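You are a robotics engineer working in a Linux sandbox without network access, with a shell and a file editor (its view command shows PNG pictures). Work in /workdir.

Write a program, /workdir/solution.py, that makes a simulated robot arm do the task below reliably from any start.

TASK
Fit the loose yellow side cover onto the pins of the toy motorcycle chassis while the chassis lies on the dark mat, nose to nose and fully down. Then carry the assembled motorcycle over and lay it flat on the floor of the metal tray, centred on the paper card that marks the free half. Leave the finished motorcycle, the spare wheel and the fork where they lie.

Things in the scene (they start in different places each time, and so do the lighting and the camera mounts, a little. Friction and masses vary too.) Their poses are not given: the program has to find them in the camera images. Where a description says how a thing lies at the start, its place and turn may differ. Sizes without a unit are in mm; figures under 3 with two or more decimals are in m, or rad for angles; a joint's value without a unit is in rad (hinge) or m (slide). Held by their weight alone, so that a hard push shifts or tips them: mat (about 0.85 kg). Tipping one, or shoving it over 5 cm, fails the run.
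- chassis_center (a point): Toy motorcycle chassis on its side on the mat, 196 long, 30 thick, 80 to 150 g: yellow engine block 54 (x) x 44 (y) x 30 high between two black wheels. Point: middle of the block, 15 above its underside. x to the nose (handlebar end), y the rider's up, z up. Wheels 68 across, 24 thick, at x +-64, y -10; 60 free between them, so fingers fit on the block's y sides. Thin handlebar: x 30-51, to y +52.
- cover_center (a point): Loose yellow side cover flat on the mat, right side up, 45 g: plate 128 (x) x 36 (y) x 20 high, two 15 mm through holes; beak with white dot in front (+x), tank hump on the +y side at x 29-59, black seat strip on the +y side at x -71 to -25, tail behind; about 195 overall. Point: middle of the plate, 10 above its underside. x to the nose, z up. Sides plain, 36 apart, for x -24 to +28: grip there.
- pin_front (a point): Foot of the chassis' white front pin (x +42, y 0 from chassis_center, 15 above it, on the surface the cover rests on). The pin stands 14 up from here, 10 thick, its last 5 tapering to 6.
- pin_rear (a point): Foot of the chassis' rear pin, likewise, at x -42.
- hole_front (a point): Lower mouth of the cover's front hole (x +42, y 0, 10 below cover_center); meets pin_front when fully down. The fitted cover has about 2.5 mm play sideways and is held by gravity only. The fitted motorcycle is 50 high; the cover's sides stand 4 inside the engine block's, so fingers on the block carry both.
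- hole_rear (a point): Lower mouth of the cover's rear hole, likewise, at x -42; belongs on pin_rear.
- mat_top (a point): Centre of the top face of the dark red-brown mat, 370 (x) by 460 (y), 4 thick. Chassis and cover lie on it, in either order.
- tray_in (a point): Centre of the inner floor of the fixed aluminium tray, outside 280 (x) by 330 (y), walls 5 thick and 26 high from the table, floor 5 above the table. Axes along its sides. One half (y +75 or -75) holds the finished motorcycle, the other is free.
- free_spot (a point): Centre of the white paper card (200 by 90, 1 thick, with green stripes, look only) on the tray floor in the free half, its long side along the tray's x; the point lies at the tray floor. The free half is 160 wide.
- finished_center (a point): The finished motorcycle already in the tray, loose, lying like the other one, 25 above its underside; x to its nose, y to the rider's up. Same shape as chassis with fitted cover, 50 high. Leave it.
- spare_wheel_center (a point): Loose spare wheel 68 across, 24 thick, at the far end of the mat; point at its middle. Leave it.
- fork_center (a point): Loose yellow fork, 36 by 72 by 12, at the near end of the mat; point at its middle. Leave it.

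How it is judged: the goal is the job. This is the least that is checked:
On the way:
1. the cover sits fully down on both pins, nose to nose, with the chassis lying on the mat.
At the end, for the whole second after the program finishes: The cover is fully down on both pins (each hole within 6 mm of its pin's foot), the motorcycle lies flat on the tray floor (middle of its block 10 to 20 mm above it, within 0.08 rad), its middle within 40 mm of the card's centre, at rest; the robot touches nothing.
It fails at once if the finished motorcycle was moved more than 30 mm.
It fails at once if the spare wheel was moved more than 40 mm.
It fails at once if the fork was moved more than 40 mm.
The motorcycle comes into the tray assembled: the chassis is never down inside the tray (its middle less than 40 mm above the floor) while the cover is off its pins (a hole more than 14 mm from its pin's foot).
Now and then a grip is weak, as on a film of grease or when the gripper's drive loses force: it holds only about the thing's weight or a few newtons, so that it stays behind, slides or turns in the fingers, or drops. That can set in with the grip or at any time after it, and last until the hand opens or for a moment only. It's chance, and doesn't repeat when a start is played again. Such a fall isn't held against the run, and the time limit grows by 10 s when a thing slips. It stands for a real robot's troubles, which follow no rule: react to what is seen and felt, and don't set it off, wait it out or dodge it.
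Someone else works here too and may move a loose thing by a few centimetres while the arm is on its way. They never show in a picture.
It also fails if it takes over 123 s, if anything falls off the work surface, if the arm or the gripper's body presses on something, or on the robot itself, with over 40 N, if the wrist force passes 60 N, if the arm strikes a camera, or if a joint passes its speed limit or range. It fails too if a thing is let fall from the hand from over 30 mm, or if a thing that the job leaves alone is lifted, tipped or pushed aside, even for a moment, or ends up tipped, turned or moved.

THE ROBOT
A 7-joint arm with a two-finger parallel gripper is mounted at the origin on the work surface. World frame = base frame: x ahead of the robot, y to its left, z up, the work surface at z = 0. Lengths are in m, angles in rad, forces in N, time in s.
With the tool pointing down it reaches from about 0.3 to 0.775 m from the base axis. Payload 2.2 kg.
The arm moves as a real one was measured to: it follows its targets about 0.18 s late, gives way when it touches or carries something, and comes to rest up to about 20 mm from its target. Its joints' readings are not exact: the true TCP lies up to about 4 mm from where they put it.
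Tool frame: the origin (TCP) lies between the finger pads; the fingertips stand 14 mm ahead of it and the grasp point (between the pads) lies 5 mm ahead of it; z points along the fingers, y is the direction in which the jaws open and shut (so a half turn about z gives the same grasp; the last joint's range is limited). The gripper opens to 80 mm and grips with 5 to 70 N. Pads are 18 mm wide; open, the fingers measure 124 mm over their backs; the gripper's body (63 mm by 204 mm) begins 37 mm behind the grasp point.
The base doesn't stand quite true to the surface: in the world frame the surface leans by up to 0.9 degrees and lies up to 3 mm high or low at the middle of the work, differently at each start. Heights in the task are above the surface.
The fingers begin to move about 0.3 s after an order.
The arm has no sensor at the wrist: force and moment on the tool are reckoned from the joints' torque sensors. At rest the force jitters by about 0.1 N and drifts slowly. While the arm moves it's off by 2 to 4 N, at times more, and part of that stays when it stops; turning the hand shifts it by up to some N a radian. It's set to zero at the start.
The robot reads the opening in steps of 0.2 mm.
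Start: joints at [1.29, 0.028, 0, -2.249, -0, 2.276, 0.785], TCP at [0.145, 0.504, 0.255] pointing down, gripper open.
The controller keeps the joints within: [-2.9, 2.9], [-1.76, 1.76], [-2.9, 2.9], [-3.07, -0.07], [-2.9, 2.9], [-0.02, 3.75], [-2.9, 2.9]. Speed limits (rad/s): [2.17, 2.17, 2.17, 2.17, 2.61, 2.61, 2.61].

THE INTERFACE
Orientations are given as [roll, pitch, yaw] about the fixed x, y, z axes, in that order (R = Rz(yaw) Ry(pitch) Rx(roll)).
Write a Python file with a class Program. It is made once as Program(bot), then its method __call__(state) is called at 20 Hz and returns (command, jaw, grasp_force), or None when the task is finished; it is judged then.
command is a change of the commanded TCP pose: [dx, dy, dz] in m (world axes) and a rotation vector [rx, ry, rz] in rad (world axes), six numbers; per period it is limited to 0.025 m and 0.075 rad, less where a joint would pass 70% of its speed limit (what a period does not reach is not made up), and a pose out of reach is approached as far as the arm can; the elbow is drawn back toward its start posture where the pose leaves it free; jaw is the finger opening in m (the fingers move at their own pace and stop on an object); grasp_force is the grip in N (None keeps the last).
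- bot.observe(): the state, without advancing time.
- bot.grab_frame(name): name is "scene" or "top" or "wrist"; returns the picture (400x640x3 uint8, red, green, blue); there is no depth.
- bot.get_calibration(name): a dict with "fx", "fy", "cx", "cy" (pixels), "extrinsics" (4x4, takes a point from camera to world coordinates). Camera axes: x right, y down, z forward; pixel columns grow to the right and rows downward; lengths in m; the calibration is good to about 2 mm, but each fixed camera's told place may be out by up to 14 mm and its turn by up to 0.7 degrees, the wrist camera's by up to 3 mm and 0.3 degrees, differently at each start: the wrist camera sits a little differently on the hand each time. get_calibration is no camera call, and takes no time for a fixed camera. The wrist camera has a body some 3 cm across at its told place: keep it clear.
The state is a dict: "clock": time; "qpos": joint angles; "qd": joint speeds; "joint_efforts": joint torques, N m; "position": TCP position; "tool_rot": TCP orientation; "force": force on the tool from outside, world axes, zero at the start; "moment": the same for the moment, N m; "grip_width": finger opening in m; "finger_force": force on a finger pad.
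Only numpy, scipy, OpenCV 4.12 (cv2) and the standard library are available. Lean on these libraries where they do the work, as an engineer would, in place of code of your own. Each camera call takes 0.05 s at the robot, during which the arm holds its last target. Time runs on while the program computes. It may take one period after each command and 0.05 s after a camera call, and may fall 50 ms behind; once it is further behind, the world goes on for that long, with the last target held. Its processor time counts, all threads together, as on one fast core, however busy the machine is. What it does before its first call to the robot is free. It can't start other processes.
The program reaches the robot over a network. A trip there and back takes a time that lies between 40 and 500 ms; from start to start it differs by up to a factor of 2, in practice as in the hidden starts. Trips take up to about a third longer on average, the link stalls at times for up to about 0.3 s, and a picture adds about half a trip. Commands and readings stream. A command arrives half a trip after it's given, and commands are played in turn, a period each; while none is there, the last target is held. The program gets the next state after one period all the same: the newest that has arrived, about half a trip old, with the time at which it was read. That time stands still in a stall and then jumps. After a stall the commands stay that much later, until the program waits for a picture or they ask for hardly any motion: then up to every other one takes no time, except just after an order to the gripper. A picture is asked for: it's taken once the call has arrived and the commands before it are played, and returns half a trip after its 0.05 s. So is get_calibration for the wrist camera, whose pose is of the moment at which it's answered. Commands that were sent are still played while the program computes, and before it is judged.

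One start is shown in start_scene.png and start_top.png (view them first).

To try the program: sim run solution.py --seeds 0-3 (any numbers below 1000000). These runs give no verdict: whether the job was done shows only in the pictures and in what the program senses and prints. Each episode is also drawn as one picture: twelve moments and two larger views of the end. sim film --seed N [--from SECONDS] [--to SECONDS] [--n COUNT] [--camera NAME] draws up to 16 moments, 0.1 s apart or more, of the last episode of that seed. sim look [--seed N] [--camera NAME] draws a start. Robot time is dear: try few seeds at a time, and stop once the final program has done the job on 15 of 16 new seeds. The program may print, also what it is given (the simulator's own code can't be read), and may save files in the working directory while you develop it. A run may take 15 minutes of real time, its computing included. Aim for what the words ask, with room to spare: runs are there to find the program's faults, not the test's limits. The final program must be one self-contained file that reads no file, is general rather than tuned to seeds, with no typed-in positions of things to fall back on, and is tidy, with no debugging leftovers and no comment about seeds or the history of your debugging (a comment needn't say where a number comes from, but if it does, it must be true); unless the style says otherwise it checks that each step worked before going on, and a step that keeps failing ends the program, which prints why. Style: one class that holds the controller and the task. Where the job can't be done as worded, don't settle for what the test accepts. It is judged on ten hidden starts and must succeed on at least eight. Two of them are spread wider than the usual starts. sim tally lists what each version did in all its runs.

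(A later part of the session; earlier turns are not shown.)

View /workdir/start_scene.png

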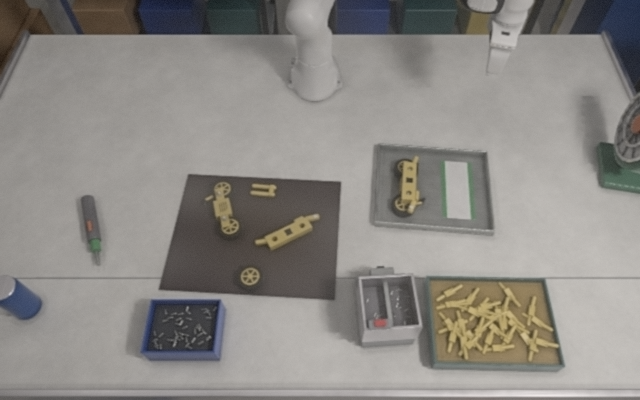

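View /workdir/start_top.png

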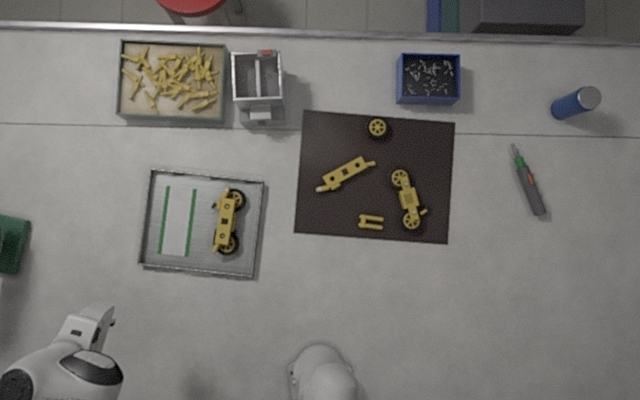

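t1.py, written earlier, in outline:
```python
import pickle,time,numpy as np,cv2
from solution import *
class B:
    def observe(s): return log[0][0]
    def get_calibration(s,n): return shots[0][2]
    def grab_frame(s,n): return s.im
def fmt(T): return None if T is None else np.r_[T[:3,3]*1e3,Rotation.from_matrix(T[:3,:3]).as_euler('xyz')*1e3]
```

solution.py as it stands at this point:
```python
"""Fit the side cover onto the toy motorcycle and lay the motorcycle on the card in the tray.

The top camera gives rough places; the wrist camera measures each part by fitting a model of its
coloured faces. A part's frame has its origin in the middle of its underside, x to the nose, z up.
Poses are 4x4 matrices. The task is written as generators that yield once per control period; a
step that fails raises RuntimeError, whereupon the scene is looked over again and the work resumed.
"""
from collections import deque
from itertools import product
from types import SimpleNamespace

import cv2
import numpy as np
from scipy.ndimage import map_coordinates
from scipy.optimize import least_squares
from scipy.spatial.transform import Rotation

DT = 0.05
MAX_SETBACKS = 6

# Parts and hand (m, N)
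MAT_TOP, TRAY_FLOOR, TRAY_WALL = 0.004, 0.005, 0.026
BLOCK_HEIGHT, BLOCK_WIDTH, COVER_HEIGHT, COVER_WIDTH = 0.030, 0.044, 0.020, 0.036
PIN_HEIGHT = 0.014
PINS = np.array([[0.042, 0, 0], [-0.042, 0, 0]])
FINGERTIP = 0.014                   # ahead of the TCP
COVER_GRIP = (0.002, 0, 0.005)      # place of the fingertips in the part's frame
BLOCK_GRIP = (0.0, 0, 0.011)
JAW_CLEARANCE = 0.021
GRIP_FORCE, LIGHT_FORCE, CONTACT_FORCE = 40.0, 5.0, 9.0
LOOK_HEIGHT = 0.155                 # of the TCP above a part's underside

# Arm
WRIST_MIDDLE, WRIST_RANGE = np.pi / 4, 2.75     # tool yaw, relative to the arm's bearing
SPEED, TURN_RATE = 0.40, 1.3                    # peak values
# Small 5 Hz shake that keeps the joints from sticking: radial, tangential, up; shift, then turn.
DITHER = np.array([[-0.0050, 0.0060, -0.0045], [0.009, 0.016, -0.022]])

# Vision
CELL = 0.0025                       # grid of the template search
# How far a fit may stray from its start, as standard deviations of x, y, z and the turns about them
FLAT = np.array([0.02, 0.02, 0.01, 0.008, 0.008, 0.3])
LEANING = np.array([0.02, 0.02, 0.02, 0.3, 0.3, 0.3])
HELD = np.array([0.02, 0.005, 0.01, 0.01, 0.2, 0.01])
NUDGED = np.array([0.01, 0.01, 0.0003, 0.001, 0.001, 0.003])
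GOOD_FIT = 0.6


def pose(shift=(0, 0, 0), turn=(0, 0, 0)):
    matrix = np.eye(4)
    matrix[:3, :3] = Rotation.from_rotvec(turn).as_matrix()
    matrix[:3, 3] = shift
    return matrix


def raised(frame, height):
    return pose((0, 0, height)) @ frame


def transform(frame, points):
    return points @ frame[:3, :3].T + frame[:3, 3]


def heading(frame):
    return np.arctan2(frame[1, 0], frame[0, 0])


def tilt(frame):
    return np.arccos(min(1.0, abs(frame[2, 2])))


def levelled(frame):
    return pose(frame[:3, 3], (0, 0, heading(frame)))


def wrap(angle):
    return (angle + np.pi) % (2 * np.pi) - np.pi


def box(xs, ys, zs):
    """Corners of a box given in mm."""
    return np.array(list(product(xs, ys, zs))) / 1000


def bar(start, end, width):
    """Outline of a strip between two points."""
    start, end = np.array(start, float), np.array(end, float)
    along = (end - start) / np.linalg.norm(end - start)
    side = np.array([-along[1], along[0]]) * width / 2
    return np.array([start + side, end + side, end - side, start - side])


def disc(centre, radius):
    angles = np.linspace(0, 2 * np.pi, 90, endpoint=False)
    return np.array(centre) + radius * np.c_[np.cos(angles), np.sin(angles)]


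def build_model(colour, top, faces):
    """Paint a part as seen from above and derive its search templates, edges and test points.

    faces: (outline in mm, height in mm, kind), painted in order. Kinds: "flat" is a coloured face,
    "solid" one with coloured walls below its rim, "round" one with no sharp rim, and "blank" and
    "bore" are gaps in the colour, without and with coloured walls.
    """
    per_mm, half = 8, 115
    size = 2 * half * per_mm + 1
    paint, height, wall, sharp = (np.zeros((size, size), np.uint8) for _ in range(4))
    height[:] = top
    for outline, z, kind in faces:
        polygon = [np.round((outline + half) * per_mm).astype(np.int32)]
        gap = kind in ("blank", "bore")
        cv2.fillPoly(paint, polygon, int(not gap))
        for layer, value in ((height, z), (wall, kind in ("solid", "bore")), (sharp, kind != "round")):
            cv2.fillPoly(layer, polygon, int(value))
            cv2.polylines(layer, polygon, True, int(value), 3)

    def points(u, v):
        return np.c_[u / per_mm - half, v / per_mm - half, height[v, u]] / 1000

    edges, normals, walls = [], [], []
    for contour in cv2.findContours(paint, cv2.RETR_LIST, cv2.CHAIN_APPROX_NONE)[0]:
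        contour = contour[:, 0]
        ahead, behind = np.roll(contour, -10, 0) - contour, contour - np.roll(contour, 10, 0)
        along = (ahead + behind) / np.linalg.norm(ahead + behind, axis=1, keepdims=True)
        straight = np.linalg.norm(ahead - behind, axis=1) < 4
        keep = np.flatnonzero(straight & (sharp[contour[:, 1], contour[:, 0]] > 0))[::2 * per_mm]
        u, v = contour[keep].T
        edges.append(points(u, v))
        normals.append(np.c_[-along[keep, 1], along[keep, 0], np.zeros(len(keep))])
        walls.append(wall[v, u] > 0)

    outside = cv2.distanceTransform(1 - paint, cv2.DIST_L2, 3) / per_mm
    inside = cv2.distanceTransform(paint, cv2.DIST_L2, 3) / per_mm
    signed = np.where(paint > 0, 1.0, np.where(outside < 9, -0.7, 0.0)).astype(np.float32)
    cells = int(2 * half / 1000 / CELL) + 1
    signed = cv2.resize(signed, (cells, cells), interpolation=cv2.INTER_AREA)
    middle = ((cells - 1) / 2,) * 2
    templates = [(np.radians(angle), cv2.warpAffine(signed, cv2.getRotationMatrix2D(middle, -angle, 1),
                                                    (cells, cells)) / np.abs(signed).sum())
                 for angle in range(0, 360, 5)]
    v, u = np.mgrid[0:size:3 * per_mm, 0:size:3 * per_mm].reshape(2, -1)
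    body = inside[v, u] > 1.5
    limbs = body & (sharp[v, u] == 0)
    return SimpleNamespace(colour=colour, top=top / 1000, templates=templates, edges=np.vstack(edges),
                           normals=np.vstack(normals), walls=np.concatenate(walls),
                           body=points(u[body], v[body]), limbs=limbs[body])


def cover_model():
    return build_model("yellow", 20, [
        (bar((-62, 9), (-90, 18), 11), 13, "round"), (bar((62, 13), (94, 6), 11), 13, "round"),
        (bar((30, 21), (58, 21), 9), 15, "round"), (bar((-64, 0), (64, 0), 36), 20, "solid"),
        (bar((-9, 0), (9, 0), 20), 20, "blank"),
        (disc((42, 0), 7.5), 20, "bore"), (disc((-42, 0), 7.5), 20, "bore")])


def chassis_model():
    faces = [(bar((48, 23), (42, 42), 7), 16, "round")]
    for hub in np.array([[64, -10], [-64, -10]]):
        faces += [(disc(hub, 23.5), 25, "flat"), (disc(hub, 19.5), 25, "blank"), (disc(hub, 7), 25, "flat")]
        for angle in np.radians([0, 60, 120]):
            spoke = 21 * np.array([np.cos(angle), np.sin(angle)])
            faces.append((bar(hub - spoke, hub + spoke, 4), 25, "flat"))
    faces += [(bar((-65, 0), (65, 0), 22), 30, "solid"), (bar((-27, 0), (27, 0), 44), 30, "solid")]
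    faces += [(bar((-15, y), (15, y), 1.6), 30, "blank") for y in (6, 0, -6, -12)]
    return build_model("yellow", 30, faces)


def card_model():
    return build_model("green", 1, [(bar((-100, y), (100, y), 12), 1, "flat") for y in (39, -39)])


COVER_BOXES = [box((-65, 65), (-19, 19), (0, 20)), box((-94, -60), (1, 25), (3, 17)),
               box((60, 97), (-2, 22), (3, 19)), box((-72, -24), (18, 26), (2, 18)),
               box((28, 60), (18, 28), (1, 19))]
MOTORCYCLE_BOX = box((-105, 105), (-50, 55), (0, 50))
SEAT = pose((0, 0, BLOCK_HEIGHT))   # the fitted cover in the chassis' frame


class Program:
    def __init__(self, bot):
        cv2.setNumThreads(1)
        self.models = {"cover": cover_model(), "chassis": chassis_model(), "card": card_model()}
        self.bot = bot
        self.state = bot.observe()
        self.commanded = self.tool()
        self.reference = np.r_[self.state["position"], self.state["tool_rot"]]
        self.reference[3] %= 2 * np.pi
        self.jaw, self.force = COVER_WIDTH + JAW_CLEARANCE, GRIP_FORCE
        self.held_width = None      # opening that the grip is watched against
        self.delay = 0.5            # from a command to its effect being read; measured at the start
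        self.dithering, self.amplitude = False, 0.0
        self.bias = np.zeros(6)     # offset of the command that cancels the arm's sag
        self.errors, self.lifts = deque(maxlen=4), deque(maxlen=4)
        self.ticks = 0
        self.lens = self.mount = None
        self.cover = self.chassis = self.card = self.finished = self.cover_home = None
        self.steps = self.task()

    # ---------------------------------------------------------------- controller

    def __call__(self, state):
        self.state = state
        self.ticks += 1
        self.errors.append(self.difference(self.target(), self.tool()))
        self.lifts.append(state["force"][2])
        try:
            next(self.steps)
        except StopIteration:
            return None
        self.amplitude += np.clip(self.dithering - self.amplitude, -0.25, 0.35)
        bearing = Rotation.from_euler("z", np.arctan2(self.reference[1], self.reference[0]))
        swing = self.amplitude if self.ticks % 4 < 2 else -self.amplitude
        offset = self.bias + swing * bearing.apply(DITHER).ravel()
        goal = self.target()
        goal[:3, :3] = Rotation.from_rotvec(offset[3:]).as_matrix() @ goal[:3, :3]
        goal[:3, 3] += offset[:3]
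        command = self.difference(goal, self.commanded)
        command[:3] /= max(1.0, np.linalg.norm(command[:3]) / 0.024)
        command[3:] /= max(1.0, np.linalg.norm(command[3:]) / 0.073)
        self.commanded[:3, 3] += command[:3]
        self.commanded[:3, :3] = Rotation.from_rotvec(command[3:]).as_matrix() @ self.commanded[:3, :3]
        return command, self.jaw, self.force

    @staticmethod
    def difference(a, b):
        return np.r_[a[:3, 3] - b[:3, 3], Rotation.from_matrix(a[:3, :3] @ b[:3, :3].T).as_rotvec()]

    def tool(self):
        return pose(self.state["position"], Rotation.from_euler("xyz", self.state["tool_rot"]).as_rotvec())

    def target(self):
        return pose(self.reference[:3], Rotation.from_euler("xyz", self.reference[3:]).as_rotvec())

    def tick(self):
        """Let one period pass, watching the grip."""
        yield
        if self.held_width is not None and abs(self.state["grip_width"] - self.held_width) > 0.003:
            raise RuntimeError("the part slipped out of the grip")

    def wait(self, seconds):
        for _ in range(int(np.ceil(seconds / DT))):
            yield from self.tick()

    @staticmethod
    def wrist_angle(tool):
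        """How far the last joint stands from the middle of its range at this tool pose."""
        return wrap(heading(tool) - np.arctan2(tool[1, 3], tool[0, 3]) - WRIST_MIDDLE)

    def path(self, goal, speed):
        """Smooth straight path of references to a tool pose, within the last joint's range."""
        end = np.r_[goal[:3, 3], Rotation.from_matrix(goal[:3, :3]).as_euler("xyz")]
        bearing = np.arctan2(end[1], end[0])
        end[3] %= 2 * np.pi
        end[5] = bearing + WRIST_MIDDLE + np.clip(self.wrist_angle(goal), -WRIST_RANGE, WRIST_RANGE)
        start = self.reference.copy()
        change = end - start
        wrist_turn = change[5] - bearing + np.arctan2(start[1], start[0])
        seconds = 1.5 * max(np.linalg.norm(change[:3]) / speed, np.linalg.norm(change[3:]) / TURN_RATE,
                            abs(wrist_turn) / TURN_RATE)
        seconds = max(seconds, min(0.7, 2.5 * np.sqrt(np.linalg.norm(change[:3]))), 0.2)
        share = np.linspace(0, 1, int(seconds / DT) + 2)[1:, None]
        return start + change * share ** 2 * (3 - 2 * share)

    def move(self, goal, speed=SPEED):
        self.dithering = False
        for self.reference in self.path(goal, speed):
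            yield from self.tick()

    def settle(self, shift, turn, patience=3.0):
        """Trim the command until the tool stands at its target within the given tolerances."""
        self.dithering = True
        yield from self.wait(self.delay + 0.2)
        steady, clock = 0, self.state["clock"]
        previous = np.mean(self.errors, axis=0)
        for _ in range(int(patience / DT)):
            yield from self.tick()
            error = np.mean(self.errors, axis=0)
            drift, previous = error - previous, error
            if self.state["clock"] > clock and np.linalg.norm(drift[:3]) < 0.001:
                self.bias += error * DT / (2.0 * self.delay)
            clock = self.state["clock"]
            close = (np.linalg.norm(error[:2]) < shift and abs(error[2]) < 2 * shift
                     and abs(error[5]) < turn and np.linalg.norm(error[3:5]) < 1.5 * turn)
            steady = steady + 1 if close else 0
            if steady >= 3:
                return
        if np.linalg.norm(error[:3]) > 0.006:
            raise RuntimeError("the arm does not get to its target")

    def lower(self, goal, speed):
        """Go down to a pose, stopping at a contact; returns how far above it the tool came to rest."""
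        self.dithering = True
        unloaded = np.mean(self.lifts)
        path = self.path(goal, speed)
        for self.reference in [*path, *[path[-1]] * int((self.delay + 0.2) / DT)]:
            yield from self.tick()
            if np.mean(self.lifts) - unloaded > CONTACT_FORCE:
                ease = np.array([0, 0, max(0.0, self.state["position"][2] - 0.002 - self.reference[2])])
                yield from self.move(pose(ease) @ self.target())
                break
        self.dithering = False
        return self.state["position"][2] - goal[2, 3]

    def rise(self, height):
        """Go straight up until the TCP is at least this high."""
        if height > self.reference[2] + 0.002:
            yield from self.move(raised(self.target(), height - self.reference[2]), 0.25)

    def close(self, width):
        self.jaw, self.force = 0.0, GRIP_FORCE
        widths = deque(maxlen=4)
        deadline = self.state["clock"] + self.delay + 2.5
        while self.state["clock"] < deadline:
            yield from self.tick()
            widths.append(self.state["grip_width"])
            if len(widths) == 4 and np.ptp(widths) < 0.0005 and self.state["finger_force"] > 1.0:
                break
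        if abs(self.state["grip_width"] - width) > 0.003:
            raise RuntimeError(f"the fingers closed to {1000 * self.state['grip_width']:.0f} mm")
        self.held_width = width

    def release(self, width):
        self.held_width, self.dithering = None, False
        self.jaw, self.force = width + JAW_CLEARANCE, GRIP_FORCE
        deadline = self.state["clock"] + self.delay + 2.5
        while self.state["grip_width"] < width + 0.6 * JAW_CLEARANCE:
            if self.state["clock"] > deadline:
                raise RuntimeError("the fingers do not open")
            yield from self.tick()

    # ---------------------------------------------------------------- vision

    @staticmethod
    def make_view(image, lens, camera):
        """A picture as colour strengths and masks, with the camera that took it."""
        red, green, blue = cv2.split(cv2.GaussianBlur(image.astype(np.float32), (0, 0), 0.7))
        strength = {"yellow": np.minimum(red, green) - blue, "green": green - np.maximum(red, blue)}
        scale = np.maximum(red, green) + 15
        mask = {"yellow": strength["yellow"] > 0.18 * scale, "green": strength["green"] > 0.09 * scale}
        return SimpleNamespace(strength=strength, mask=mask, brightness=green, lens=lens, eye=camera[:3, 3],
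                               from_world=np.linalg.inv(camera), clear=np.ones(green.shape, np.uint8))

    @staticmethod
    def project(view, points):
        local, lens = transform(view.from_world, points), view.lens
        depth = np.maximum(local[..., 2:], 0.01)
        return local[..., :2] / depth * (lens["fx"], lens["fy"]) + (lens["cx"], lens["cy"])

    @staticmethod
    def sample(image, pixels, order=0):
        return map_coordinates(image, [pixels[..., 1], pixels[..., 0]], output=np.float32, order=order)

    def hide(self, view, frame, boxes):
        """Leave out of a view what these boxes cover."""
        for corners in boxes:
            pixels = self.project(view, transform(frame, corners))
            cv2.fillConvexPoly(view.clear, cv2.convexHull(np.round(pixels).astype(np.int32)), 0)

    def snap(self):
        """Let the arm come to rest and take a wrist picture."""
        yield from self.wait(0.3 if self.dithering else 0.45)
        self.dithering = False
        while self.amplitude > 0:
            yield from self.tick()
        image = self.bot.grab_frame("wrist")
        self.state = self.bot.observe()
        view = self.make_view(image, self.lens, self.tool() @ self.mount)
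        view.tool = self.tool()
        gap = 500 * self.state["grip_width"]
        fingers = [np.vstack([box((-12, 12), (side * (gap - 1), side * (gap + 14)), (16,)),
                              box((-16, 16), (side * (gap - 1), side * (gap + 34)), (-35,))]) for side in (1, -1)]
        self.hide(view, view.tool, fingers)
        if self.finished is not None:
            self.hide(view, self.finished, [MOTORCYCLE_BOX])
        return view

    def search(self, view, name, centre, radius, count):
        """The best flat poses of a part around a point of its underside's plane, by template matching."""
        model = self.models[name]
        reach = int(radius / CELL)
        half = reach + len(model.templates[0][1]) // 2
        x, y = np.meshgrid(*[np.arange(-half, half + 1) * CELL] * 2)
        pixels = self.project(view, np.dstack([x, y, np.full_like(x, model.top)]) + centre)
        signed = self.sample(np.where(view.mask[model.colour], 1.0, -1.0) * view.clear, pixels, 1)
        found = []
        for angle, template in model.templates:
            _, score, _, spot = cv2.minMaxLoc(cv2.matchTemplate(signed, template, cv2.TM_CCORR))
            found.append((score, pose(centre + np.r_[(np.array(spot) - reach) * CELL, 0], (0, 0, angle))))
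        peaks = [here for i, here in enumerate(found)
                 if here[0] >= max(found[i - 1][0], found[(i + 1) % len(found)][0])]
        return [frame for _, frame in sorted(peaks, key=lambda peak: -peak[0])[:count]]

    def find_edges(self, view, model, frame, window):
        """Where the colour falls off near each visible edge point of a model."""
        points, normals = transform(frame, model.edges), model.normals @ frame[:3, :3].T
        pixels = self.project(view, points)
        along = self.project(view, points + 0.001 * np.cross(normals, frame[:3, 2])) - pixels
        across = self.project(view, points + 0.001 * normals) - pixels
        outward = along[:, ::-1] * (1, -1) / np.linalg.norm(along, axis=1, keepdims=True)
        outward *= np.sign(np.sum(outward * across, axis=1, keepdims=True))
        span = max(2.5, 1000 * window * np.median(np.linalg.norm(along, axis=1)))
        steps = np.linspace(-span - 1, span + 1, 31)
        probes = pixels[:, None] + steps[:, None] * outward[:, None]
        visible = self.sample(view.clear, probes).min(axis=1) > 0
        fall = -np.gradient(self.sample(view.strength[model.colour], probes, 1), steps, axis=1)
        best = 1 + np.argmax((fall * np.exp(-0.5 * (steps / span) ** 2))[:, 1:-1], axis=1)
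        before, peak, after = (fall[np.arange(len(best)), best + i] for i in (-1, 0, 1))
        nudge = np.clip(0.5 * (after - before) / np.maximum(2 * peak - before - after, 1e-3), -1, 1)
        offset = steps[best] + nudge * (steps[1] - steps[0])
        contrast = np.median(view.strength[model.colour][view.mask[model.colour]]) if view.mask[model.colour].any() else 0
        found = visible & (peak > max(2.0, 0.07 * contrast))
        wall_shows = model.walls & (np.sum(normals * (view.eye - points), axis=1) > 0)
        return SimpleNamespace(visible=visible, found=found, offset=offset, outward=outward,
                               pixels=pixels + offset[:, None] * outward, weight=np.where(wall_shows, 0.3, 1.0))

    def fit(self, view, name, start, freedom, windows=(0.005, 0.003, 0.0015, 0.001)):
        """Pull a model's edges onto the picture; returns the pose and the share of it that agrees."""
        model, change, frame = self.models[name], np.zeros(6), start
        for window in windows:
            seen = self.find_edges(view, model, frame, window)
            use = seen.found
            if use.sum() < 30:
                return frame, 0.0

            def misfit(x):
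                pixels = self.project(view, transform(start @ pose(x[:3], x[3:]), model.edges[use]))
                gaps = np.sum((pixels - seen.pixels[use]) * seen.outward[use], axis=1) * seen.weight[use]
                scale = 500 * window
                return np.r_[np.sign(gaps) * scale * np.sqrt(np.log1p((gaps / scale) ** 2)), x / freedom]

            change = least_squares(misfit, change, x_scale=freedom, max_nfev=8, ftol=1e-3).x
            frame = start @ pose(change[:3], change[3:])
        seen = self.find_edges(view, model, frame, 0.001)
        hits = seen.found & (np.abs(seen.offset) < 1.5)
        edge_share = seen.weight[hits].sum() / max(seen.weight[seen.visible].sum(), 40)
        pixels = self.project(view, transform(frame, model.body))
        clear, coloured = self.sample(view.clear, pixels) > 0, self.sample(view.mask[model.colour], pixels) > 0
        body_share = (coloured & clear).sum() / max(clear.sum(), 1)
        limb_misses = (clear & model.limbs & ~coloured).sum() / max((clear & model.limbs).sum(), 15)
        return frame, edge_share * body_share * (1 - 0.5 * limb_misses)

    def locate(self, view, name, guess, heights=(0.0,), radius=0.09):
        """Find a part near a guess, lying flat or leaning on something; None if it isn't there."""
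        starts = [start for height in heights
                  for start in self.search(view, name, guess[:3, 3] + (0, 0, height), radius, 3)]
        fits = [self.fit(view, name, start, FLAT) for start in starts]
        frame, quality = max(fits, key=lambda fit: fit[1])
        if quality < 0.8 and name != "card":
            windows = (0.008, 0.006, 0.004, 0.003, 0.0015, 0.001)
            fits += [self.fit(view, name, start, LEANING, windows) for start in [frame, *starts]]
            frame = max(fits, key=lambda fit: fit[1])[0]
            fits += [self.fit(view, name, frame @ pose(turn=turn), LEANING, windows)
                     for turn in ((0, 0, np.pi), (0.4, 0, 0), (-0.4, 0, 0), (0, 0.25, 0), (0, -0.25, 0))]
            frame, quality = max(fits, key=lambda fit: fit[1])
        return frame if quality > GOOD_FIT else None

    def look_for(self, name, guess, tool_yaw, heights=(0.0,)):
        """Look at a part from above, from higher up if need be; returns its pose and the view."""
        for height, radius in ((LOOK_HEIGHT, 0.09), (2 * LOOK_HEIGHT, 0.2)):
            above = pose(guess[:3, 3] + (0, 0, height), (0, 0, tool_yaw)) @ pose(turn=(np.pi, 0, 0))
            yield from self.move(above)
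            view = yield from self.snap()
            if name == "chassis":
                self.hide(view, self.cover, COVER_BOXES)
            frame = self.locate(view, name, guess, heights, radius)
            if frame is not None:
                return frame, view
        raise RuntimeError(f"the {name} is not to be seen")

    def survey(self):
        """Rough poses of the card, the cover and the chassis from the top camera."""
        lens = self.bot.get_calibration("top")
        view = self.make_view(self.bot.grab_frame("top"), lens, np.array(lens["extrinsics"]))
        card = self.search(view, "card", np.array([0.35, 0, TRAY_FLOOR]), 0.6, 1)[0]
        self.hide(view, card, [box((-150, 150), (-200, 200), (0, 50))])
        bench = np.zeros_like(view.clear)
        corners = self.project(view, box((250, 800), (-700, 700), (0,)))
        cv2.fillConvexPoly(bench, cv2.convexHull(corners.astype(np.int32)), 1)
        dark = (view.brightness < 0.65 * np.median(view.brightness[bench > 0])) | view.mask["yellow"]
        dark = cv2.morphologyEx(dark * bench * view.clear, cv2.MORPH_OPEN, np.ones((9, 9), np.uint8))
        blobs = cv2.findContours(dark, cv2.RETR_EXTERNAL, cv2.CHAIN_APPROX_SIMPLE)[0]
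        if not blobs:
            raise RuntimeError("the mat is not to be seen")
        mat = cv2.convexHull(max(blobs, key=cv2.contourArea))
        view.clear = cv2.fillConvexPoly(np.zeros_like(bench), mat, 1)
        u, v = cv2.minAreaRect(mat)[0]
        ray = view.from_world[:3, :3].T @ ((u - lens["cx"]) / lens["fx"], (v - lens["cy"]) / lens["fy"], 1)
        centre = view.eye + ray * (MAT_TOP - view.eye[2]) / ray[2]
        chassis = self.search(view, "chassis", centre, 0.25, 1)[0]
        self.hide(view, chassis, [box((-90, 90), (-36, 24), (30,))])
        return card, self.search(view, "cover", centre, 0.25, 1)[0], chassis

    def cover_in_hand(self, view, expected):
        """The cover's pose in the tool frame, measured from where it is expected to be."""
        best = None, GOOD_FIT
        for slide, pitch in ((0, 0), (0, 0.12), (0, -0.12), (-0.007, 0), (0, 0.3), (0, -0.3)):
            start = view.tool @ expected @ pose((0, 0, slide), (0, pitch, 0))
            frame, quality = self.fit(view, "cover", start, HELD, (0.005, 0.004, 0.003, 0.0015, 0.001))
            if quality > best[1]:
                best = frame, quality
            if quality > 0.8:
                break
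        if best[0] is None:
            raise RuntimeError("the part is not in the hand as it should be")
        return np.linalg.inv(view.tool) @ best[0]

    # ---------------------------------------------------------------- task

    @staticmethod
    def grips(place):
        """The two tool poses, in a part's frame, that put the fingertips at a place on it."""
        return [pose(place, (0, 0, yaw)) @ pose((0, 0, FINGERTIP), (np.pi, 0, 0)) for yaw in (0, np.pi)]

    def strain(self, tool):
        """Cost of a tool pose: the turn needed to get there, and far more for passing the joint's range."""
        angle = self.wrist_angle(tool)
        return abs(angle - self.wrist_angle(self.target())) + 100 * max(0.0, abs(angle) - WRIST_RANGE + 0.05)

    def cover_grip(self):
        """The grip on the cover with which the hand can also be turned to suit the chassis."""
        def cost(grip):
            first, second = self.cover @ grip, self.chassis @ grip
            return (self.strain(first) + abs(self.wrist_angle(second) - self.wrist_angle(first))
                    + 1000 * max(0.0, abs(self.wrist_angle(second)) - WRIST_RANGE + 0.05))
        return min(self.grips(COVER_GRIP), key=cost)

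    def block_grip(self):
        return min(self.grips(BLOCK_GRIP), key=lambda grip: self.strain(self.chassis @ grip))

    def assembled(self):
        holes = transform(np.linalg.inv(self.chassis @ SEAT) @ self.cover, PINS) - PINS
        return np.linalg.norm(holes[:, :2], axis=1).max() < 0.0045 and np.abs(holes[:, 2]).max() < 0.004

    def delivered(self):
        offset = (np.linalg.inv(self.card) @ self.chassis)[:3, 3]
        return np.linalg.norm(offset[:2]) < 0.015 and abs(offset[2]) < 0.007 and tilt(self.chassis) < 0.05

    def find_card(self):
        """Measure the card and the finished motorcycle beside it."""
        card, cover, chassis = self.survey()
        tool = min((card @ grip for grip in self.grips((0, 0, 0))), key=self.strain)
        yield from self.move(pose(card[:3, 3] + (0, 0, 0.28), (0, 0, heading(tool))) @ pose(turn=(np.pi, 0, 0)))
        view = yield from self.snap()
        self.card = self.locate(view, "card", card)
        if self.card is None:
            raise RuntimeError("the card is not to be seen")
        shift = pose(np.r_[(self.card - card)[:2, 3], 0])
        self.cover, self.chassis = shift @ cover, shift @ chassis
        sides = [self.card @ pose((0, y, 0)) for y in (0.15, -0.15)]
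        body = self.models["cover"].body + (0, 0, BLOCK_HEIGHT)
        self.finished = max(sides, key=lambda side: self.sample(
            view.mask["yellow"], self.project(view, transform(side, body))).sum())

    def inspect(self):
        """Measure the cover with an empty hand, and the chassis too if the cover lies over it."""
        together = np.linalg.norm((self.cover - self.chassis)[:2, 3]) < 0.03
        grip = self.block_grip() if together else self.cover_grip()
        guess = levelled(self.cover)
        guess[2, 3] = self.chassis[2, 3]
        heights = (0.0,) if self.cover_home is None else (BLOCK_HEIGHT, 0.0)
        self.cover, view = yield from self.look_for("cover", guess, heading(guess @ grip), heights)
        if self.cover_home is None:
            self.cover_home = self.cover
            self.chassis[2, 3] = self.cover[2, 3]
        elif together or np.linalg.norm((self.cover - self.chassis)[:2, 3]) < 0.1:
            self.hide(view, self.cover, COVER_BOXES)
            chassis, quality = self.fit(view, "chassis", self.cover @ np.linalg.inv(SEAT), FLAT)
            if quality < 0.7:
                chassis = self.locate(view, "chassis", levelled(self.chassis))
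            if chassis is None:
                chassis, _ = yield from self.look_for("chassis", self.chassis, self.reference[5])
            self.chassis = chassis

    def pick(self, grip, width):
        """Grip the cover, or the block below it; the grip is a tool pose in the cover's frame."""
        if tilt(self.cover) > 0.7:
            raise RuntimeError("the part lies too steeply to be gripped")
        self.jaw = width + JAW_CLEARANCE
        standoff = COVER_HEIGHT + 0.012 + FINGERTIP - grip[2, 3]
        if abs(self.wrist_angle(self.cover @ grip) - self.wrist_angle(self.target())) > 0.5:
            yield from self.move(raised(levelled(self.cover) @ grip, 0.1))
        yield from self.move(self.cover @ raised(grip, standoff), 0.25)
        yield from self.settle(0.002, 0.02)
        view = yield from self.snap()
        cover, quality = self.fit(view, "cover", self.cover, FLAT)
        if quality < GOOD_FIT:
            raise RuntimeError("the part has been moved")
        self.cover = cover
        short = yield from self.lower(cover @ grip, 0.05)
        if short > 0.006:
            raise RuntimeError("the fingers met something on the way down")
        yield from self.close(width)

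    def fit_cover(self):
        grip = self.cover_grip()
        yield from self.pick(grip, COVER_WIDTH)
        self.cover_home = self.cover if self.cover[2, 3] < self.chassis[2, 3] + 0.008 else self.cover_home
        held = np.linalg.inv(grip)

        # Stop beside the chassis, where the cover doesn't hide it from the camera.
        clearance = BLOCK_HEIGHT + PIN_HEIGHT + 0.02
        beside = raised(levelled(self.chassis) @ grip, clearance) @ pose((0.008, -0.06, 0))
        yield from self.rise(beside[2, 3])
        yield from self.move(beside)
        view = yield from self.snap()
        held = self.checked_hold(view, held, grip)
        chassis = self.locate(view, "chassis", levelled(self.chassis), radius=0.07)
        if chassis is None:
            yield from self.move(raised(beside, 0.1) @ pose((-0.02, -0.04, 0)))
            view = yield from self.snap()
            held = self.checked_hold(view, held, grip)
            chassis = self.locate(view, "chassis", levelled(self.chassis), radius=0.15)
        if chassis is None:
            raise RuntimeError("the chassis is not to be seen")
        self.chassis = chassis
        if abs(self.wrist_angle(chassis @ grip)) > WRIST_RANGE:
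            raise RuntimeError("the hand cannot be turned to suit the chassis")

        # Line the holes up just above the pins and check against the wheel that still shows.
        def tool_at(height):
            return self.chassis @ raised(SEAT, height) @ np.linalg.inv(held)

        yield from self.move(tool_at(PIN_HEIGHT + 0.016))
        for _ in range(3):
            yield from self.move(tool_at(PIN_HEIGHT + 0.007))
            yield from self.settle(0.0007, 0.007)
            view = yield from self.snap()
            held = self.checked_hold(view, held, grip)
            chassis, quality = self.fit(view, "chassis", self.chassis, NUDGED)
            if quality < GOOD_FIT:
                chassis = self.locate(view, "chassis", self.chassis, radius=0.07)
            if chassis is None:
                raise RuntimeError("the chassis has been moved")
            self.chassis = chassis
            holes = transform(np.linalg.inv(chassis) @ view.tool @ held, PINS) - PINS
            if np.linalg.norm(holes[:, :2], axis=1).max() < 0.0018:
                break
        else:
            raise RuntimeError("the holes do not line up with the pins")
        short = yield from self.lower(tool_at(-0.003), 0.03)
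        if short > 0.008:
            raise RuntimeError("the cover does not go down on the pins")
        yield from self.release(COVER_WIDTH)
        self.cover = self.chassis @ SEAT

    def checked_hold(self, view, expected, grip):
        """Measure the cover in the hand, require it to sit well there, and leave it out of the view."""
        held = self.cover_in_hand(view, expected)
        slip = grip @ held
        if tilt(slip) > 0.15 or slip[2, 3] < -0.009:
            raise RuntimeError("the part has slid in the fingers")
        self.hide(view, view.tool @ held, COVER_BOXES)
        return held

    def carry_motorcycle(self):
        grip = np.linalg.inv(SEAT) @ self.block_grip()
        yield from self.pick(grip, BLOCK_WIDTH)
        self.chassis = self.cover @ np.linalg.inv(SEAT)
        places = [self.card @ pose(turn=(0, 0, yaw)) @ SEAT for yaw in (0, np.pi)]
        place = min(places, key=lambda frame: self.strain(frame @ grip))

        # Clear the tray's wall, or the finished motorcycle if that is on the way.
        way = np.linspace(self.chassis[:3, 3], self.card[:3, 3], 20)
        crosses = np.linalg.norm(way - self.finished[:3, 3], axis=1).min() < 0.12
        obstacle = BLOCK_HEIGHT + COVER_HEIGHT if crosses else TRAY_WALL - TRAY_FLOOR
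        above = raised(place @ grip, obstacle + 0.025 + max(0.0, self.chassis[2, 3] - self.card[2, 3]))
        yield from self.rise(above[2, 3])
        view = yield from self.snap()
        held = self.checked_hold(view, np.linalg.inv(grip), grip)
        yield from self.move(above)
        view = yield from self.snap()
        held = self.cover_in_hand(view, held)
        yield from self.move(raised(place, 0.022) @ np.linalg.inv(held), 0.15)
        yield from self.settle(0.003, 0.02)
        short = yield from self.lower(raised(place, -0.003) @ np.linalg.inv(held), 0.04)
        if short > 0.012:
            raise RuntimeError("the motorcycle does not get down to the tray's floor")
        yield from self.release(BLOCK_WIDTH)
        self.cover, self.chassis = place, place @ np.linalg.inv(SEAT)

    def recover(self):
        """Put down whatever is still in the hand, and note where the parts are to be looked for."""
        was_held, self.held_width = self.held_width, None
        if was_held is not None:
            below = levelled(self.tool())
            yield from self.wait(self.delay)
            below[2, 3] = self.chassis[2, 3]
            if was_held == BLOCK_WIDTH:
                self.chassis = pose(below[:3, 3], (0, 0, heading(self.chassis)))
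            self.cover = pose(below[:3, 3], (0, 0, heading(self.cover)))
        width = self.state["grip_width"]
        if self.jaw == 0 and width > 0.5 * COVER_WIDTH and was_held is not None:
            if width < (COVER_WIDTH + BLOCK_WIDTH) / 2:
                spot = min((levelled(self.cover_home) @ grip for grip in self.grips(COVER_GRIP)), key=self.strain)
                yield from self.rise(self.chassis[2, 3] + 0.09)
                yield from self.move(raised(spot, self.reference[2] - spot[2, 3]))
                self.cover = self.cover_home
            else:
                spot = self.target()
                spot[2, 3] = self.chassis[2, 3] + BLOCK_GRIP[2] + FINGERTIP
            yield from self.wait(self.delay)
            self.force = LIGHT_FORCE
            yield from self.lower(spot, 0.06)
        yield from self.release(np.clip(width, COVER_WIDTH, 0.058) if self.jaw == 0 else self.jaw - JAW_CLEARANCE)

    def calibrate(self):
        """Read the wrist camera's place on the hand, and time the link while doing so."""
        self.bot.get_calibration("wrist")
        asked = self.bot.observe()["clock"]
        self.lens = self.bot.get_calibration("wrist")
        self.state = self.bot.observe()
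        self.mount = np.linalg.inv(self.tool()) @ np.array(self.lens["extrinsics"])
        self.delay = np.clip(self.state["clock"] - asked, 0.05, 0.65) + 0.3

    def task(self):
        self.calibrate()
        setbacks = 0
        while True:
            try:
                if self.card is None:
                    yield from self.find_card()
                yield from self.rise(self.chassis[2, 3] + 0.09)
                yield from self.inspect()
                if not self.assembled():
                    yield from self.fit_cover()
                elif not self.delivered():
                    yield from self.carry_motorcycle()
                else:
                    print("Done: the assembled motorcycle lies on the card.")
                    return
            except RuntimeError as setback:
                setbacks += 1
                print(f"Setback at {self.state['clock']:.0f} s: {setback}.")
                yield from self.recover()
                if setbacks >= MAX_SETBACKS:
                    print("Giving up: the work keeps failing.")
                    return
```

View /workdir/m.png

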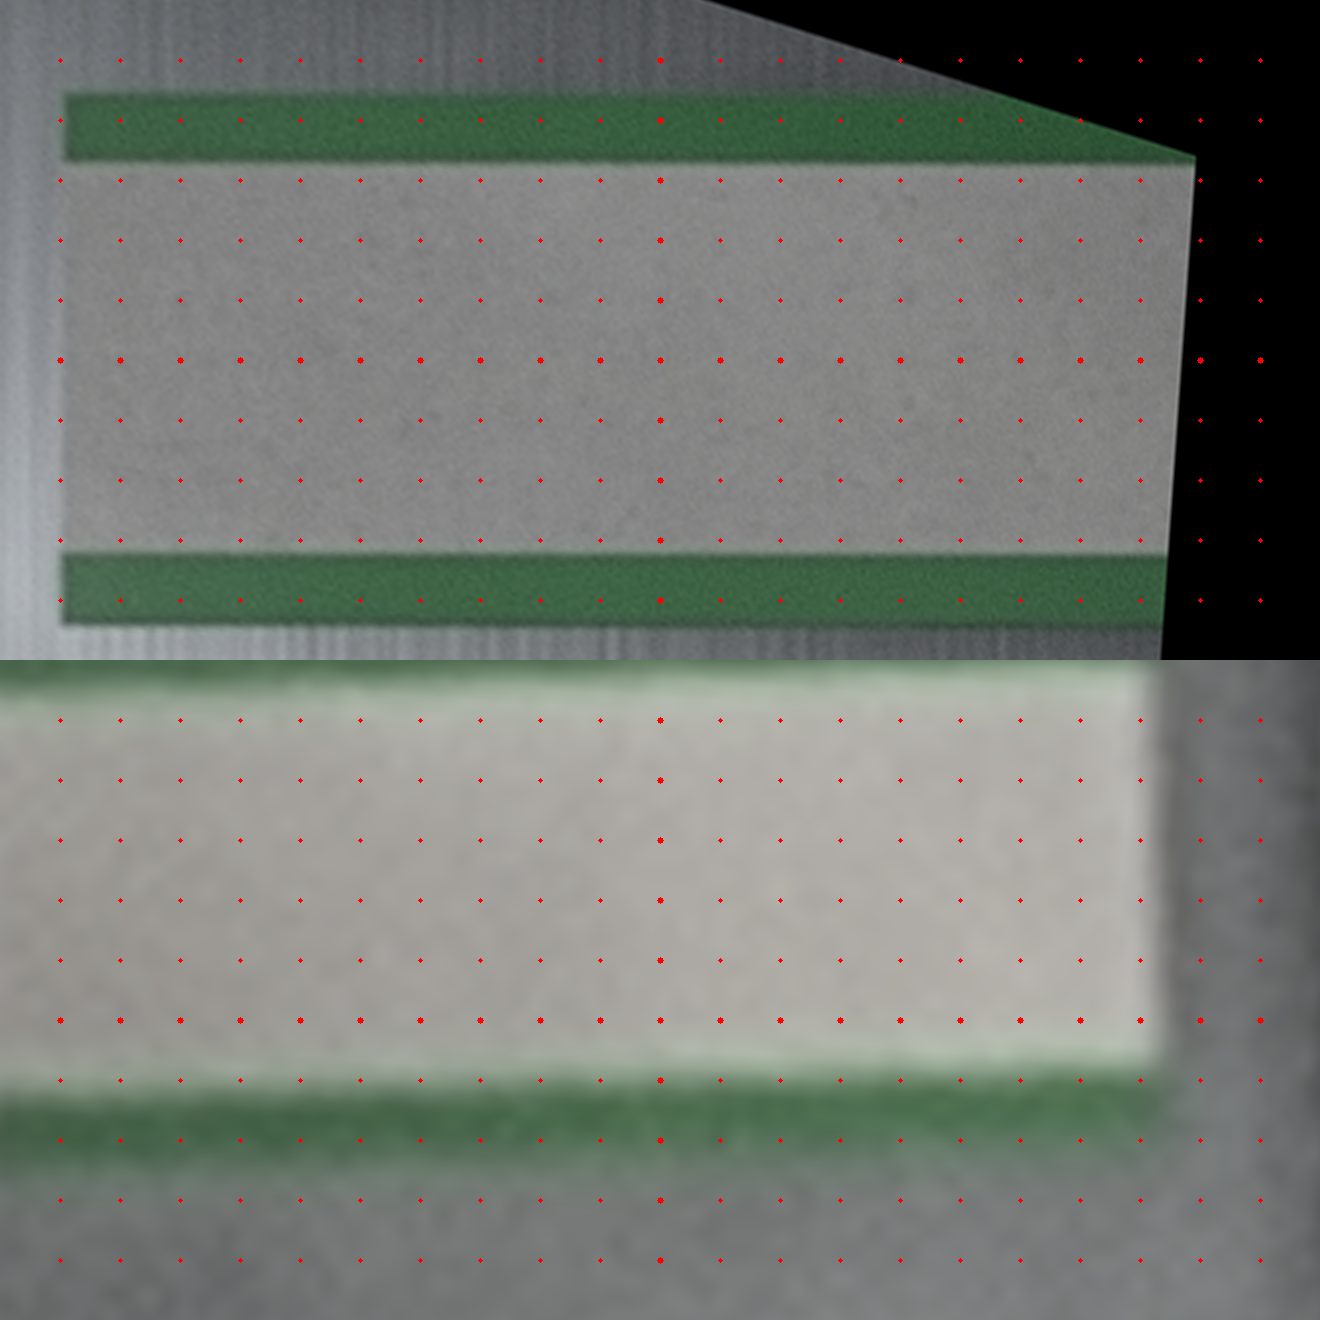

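```bash
cd /workdir; python3 - <<'E'
s=open('solution.py').read()
s=s.replace('''        signed = self.sample(np.where(view.mask[model.colour], 1.0, -1.0) * view.clear, pixels, 1)
''','''        strength = view.strength[model.colour]
        share = view.mask[model.colour] * strength / np.maximum(cv2.dilate(strength, np.ones((7, 7))), 1)
        signed = self.sample((2 * share - 1) * view.clear, pixels, 1)
''')
s=s.replace('''        return [frame for _, frame in sorted(peaks, key=lambda peak: -peak[0])[:count]]''','''        return sorted(peaks, key=lambda peak: -peak[0])[:count]''')
s=s.replace("for start in self.search(view, name, guess","for _, start in self.search(view, name, guess")
s=s.replace('''card = self.search(view, "card", np.array([0.35, 0, TRAY_FLOOR]), 0.6, 1)[0]''','''_, card = self.search(view, "card", np.array([0.35, 0, TRAY_FLOOR]), 0.6, 1)[0]''')
s=s.replace('''        chassis = self.search(view, "chassis", centre, 0.25, 1)[0]
        self.hide(view, chassis, [box((-90, 90), (-36, 24), (30,))])
        return card, self.search(view, "cover", centre, 0.25, 1)[0], chassis
''','''        matches = [self.search(view, name, centre, 0.25, 8) for name in ("cover", "chassis")]
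        pairs = [(a + b, cover, chassis) for (a, cover), (b, chassis) in product(*matches)
                 if np.linalg.norm((cover - chassis)[:2, 3]) > 0.06]
        if not pairs:
            raise RuntimeError("the cover and the chassis are not to be seen on the mat")
        return card, *max(pairs, key=lambda pair: pair[0])[1:]
''')
s=s.replace('''"""The best flat poses of a part around a point of its underside's plane, by template matching."""''','''"""The best (score, flat pose) matches of a part around a point of its underside's plane."""''')
open('solution.py','w').write(s)
E
cat > t2.py <<'E'
from t1 import *
out=[]
o=P.search
def s(v,n,*a):
    r=o(v,n,*a); print(n,[(round(x,2),*np.round(T[:2,3]*1e3).astype(int).tolist(),int(np.degrees(heading(T)))) for x,T in r[:4]]); return r
P.search=s
for f in [f'pics/look_{i}.png' for i in range(1,7)]:
    b.im=cv2.imread(f)[:,:,::-1].copy();card,cover,ch=P.survey();c=shots[0][2];v=P.make_view(b.im,c,c['extrinsics'])
    for n,T in zip(['card','cover','chassis'],[card,cover,ch]): draw(b.im,v,n,T)
    out.append(cv2.resize(b.im[100:300,120:540,::-1],None,fx=2,fy=2))
cv2.imwrite('m2.png',np.vstack([np.hstack(out[i:i+2]) for i in (0,2,4)]))
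E
export OMP_NUM_THREADS=1; python3 t1.py; python3 t2.py
```

View /workdir/m.png

```text
0.29503536224365234 {'cover': 209, 'chassis': 494, 'card': 418}
0.4870717525482178 [  530.    460.      5.      0.      0.  -3054.3] [ 487.1 -100.2    4.     0.     0.  2356.2] [  474.6  -292.7     4.      0.      0.  -2007.1]
chassis 5 0.50 [  477.8  -320.1     6.7   -34.8   -23.9 -2022.6] 0.6984185028008464
chassis 6 0.16 [  481.6  -316.2     4.1    -1.1    -7.5 -2022.5] 0.8883563427976034
chassis 7 0.16 [  482.3  -314.2     3.5     3.6    -7.5 -2024. ] 0.878944666948908
chassis 8 0.14 [  481.9  -317.7     4.4     8.    -23.9 -2015.4] 0.9081574639520863
chassis 9 0.15 [  481.5  -316.5     2.7     3.2    -8.2 -2021.5] 0.8723143154040278
chassis 10 0.16 [  478.6  -315.4     7.7     0.8   -15.2 -2017.1] 0.9084334234521894
cover 5 0.14 [ 499.1 -127.4    8.5   -0.2    6.8 2282.9] 0.8968801353020908
cover 6 0.12 [ 501.2 -122.9    3.7   -1.     5.6 2286.4] 0.8580060422960725
cover 10 0.13 [ 497.1 -121.     5.8    3.5    1.9 2288.7] 0.8988376438571442
cover 11 0.12 [ 500.  -119.     5.9    3.2   11.6 2291.3] 0.8720129803674797
cover 12 0.13 [ 499.9 -117.6    5.     0.4    5.4 2292.9] 0.8946520897721036
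card 14 0.12 [  534.9   439.7     1.7     2.2     2.6 -3064.9] 0.8840439641063266
0.20444345474243164 {'cover': 209, 'chassis': 494, 'card': 418}
card [(0.73, 530, 460, -175)]
cover [(0.52, 487, -100, 135), (0.43, 487, -100, -50), (0.35, 462, -320, 55), (0.35, 485, -268, 75)]
chassis [(0.49, 475, -293, -114), (0.43, 492, -103, -50), (0.42, 480, -90, -40), (0.41, 475, -293, 65)]
card [(0.76, 432, 252, -5)]
cover [(0.52, 424, -266, -105), (0.43, 424, -266, 70), (0.35, 507, -418, -160), (0.34, 537, -406, -175)]
chassis [(0.46, 507, -408, 19), (0.45, 424, -258, 70), (0.41, 422, -271, -100), (0.38, 504, -411, -155)]
card [(0.69, 495, 402, -175)]
cover [(0.52, 554, -3, 25), (0.43, 556, -3, -160), (0.35, 519, -238, 45), (0.35, 539, -216, 65)]
chassis [(0.49, 536, -213, -120), (0.44, 549, -8, -160), (0.42, 536, -211, 75), (0.42, 536, -213, 59)]
card [(0.65, 488, 220, 0)]
cover [(0.54, 557, -54, 35), (0.44, 557, -54, -145), (0.35, 474, -252, 100), (0.35, 474, -279, 89)]
chassis [(0.5, 474, -277, -90), (0.44, 554, -57, -145), (0.42, 474, -277, 89), (0.4, 562, -47, 45)]
card [(0.59, 428, 480, 0)]
cover [(0.52, 457, -161, 180), (0.43, 457, -159, -5), (0.35, 535, -56, 125), (0.35, 515, -36, 135)]
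chassis [(0.48, 515, -34, -40), (0.44, 462, -156, -5), (0.42, 515, -34, 140), (0.41, 512, -34, 150)]
card [(0.7, 442, 240, 0)]
cover [(0.52, 397, -202, 9), (0.43, 397, -204, -175), (0.37, 445, -54, 29), (0.36, 470, -37, 45)]
chassis [(0.5, 467, -37, -140), (0.45, 395, -202, -175), (0.42, 470, -32, 55), (0.42, 470, -34, 45)]
```

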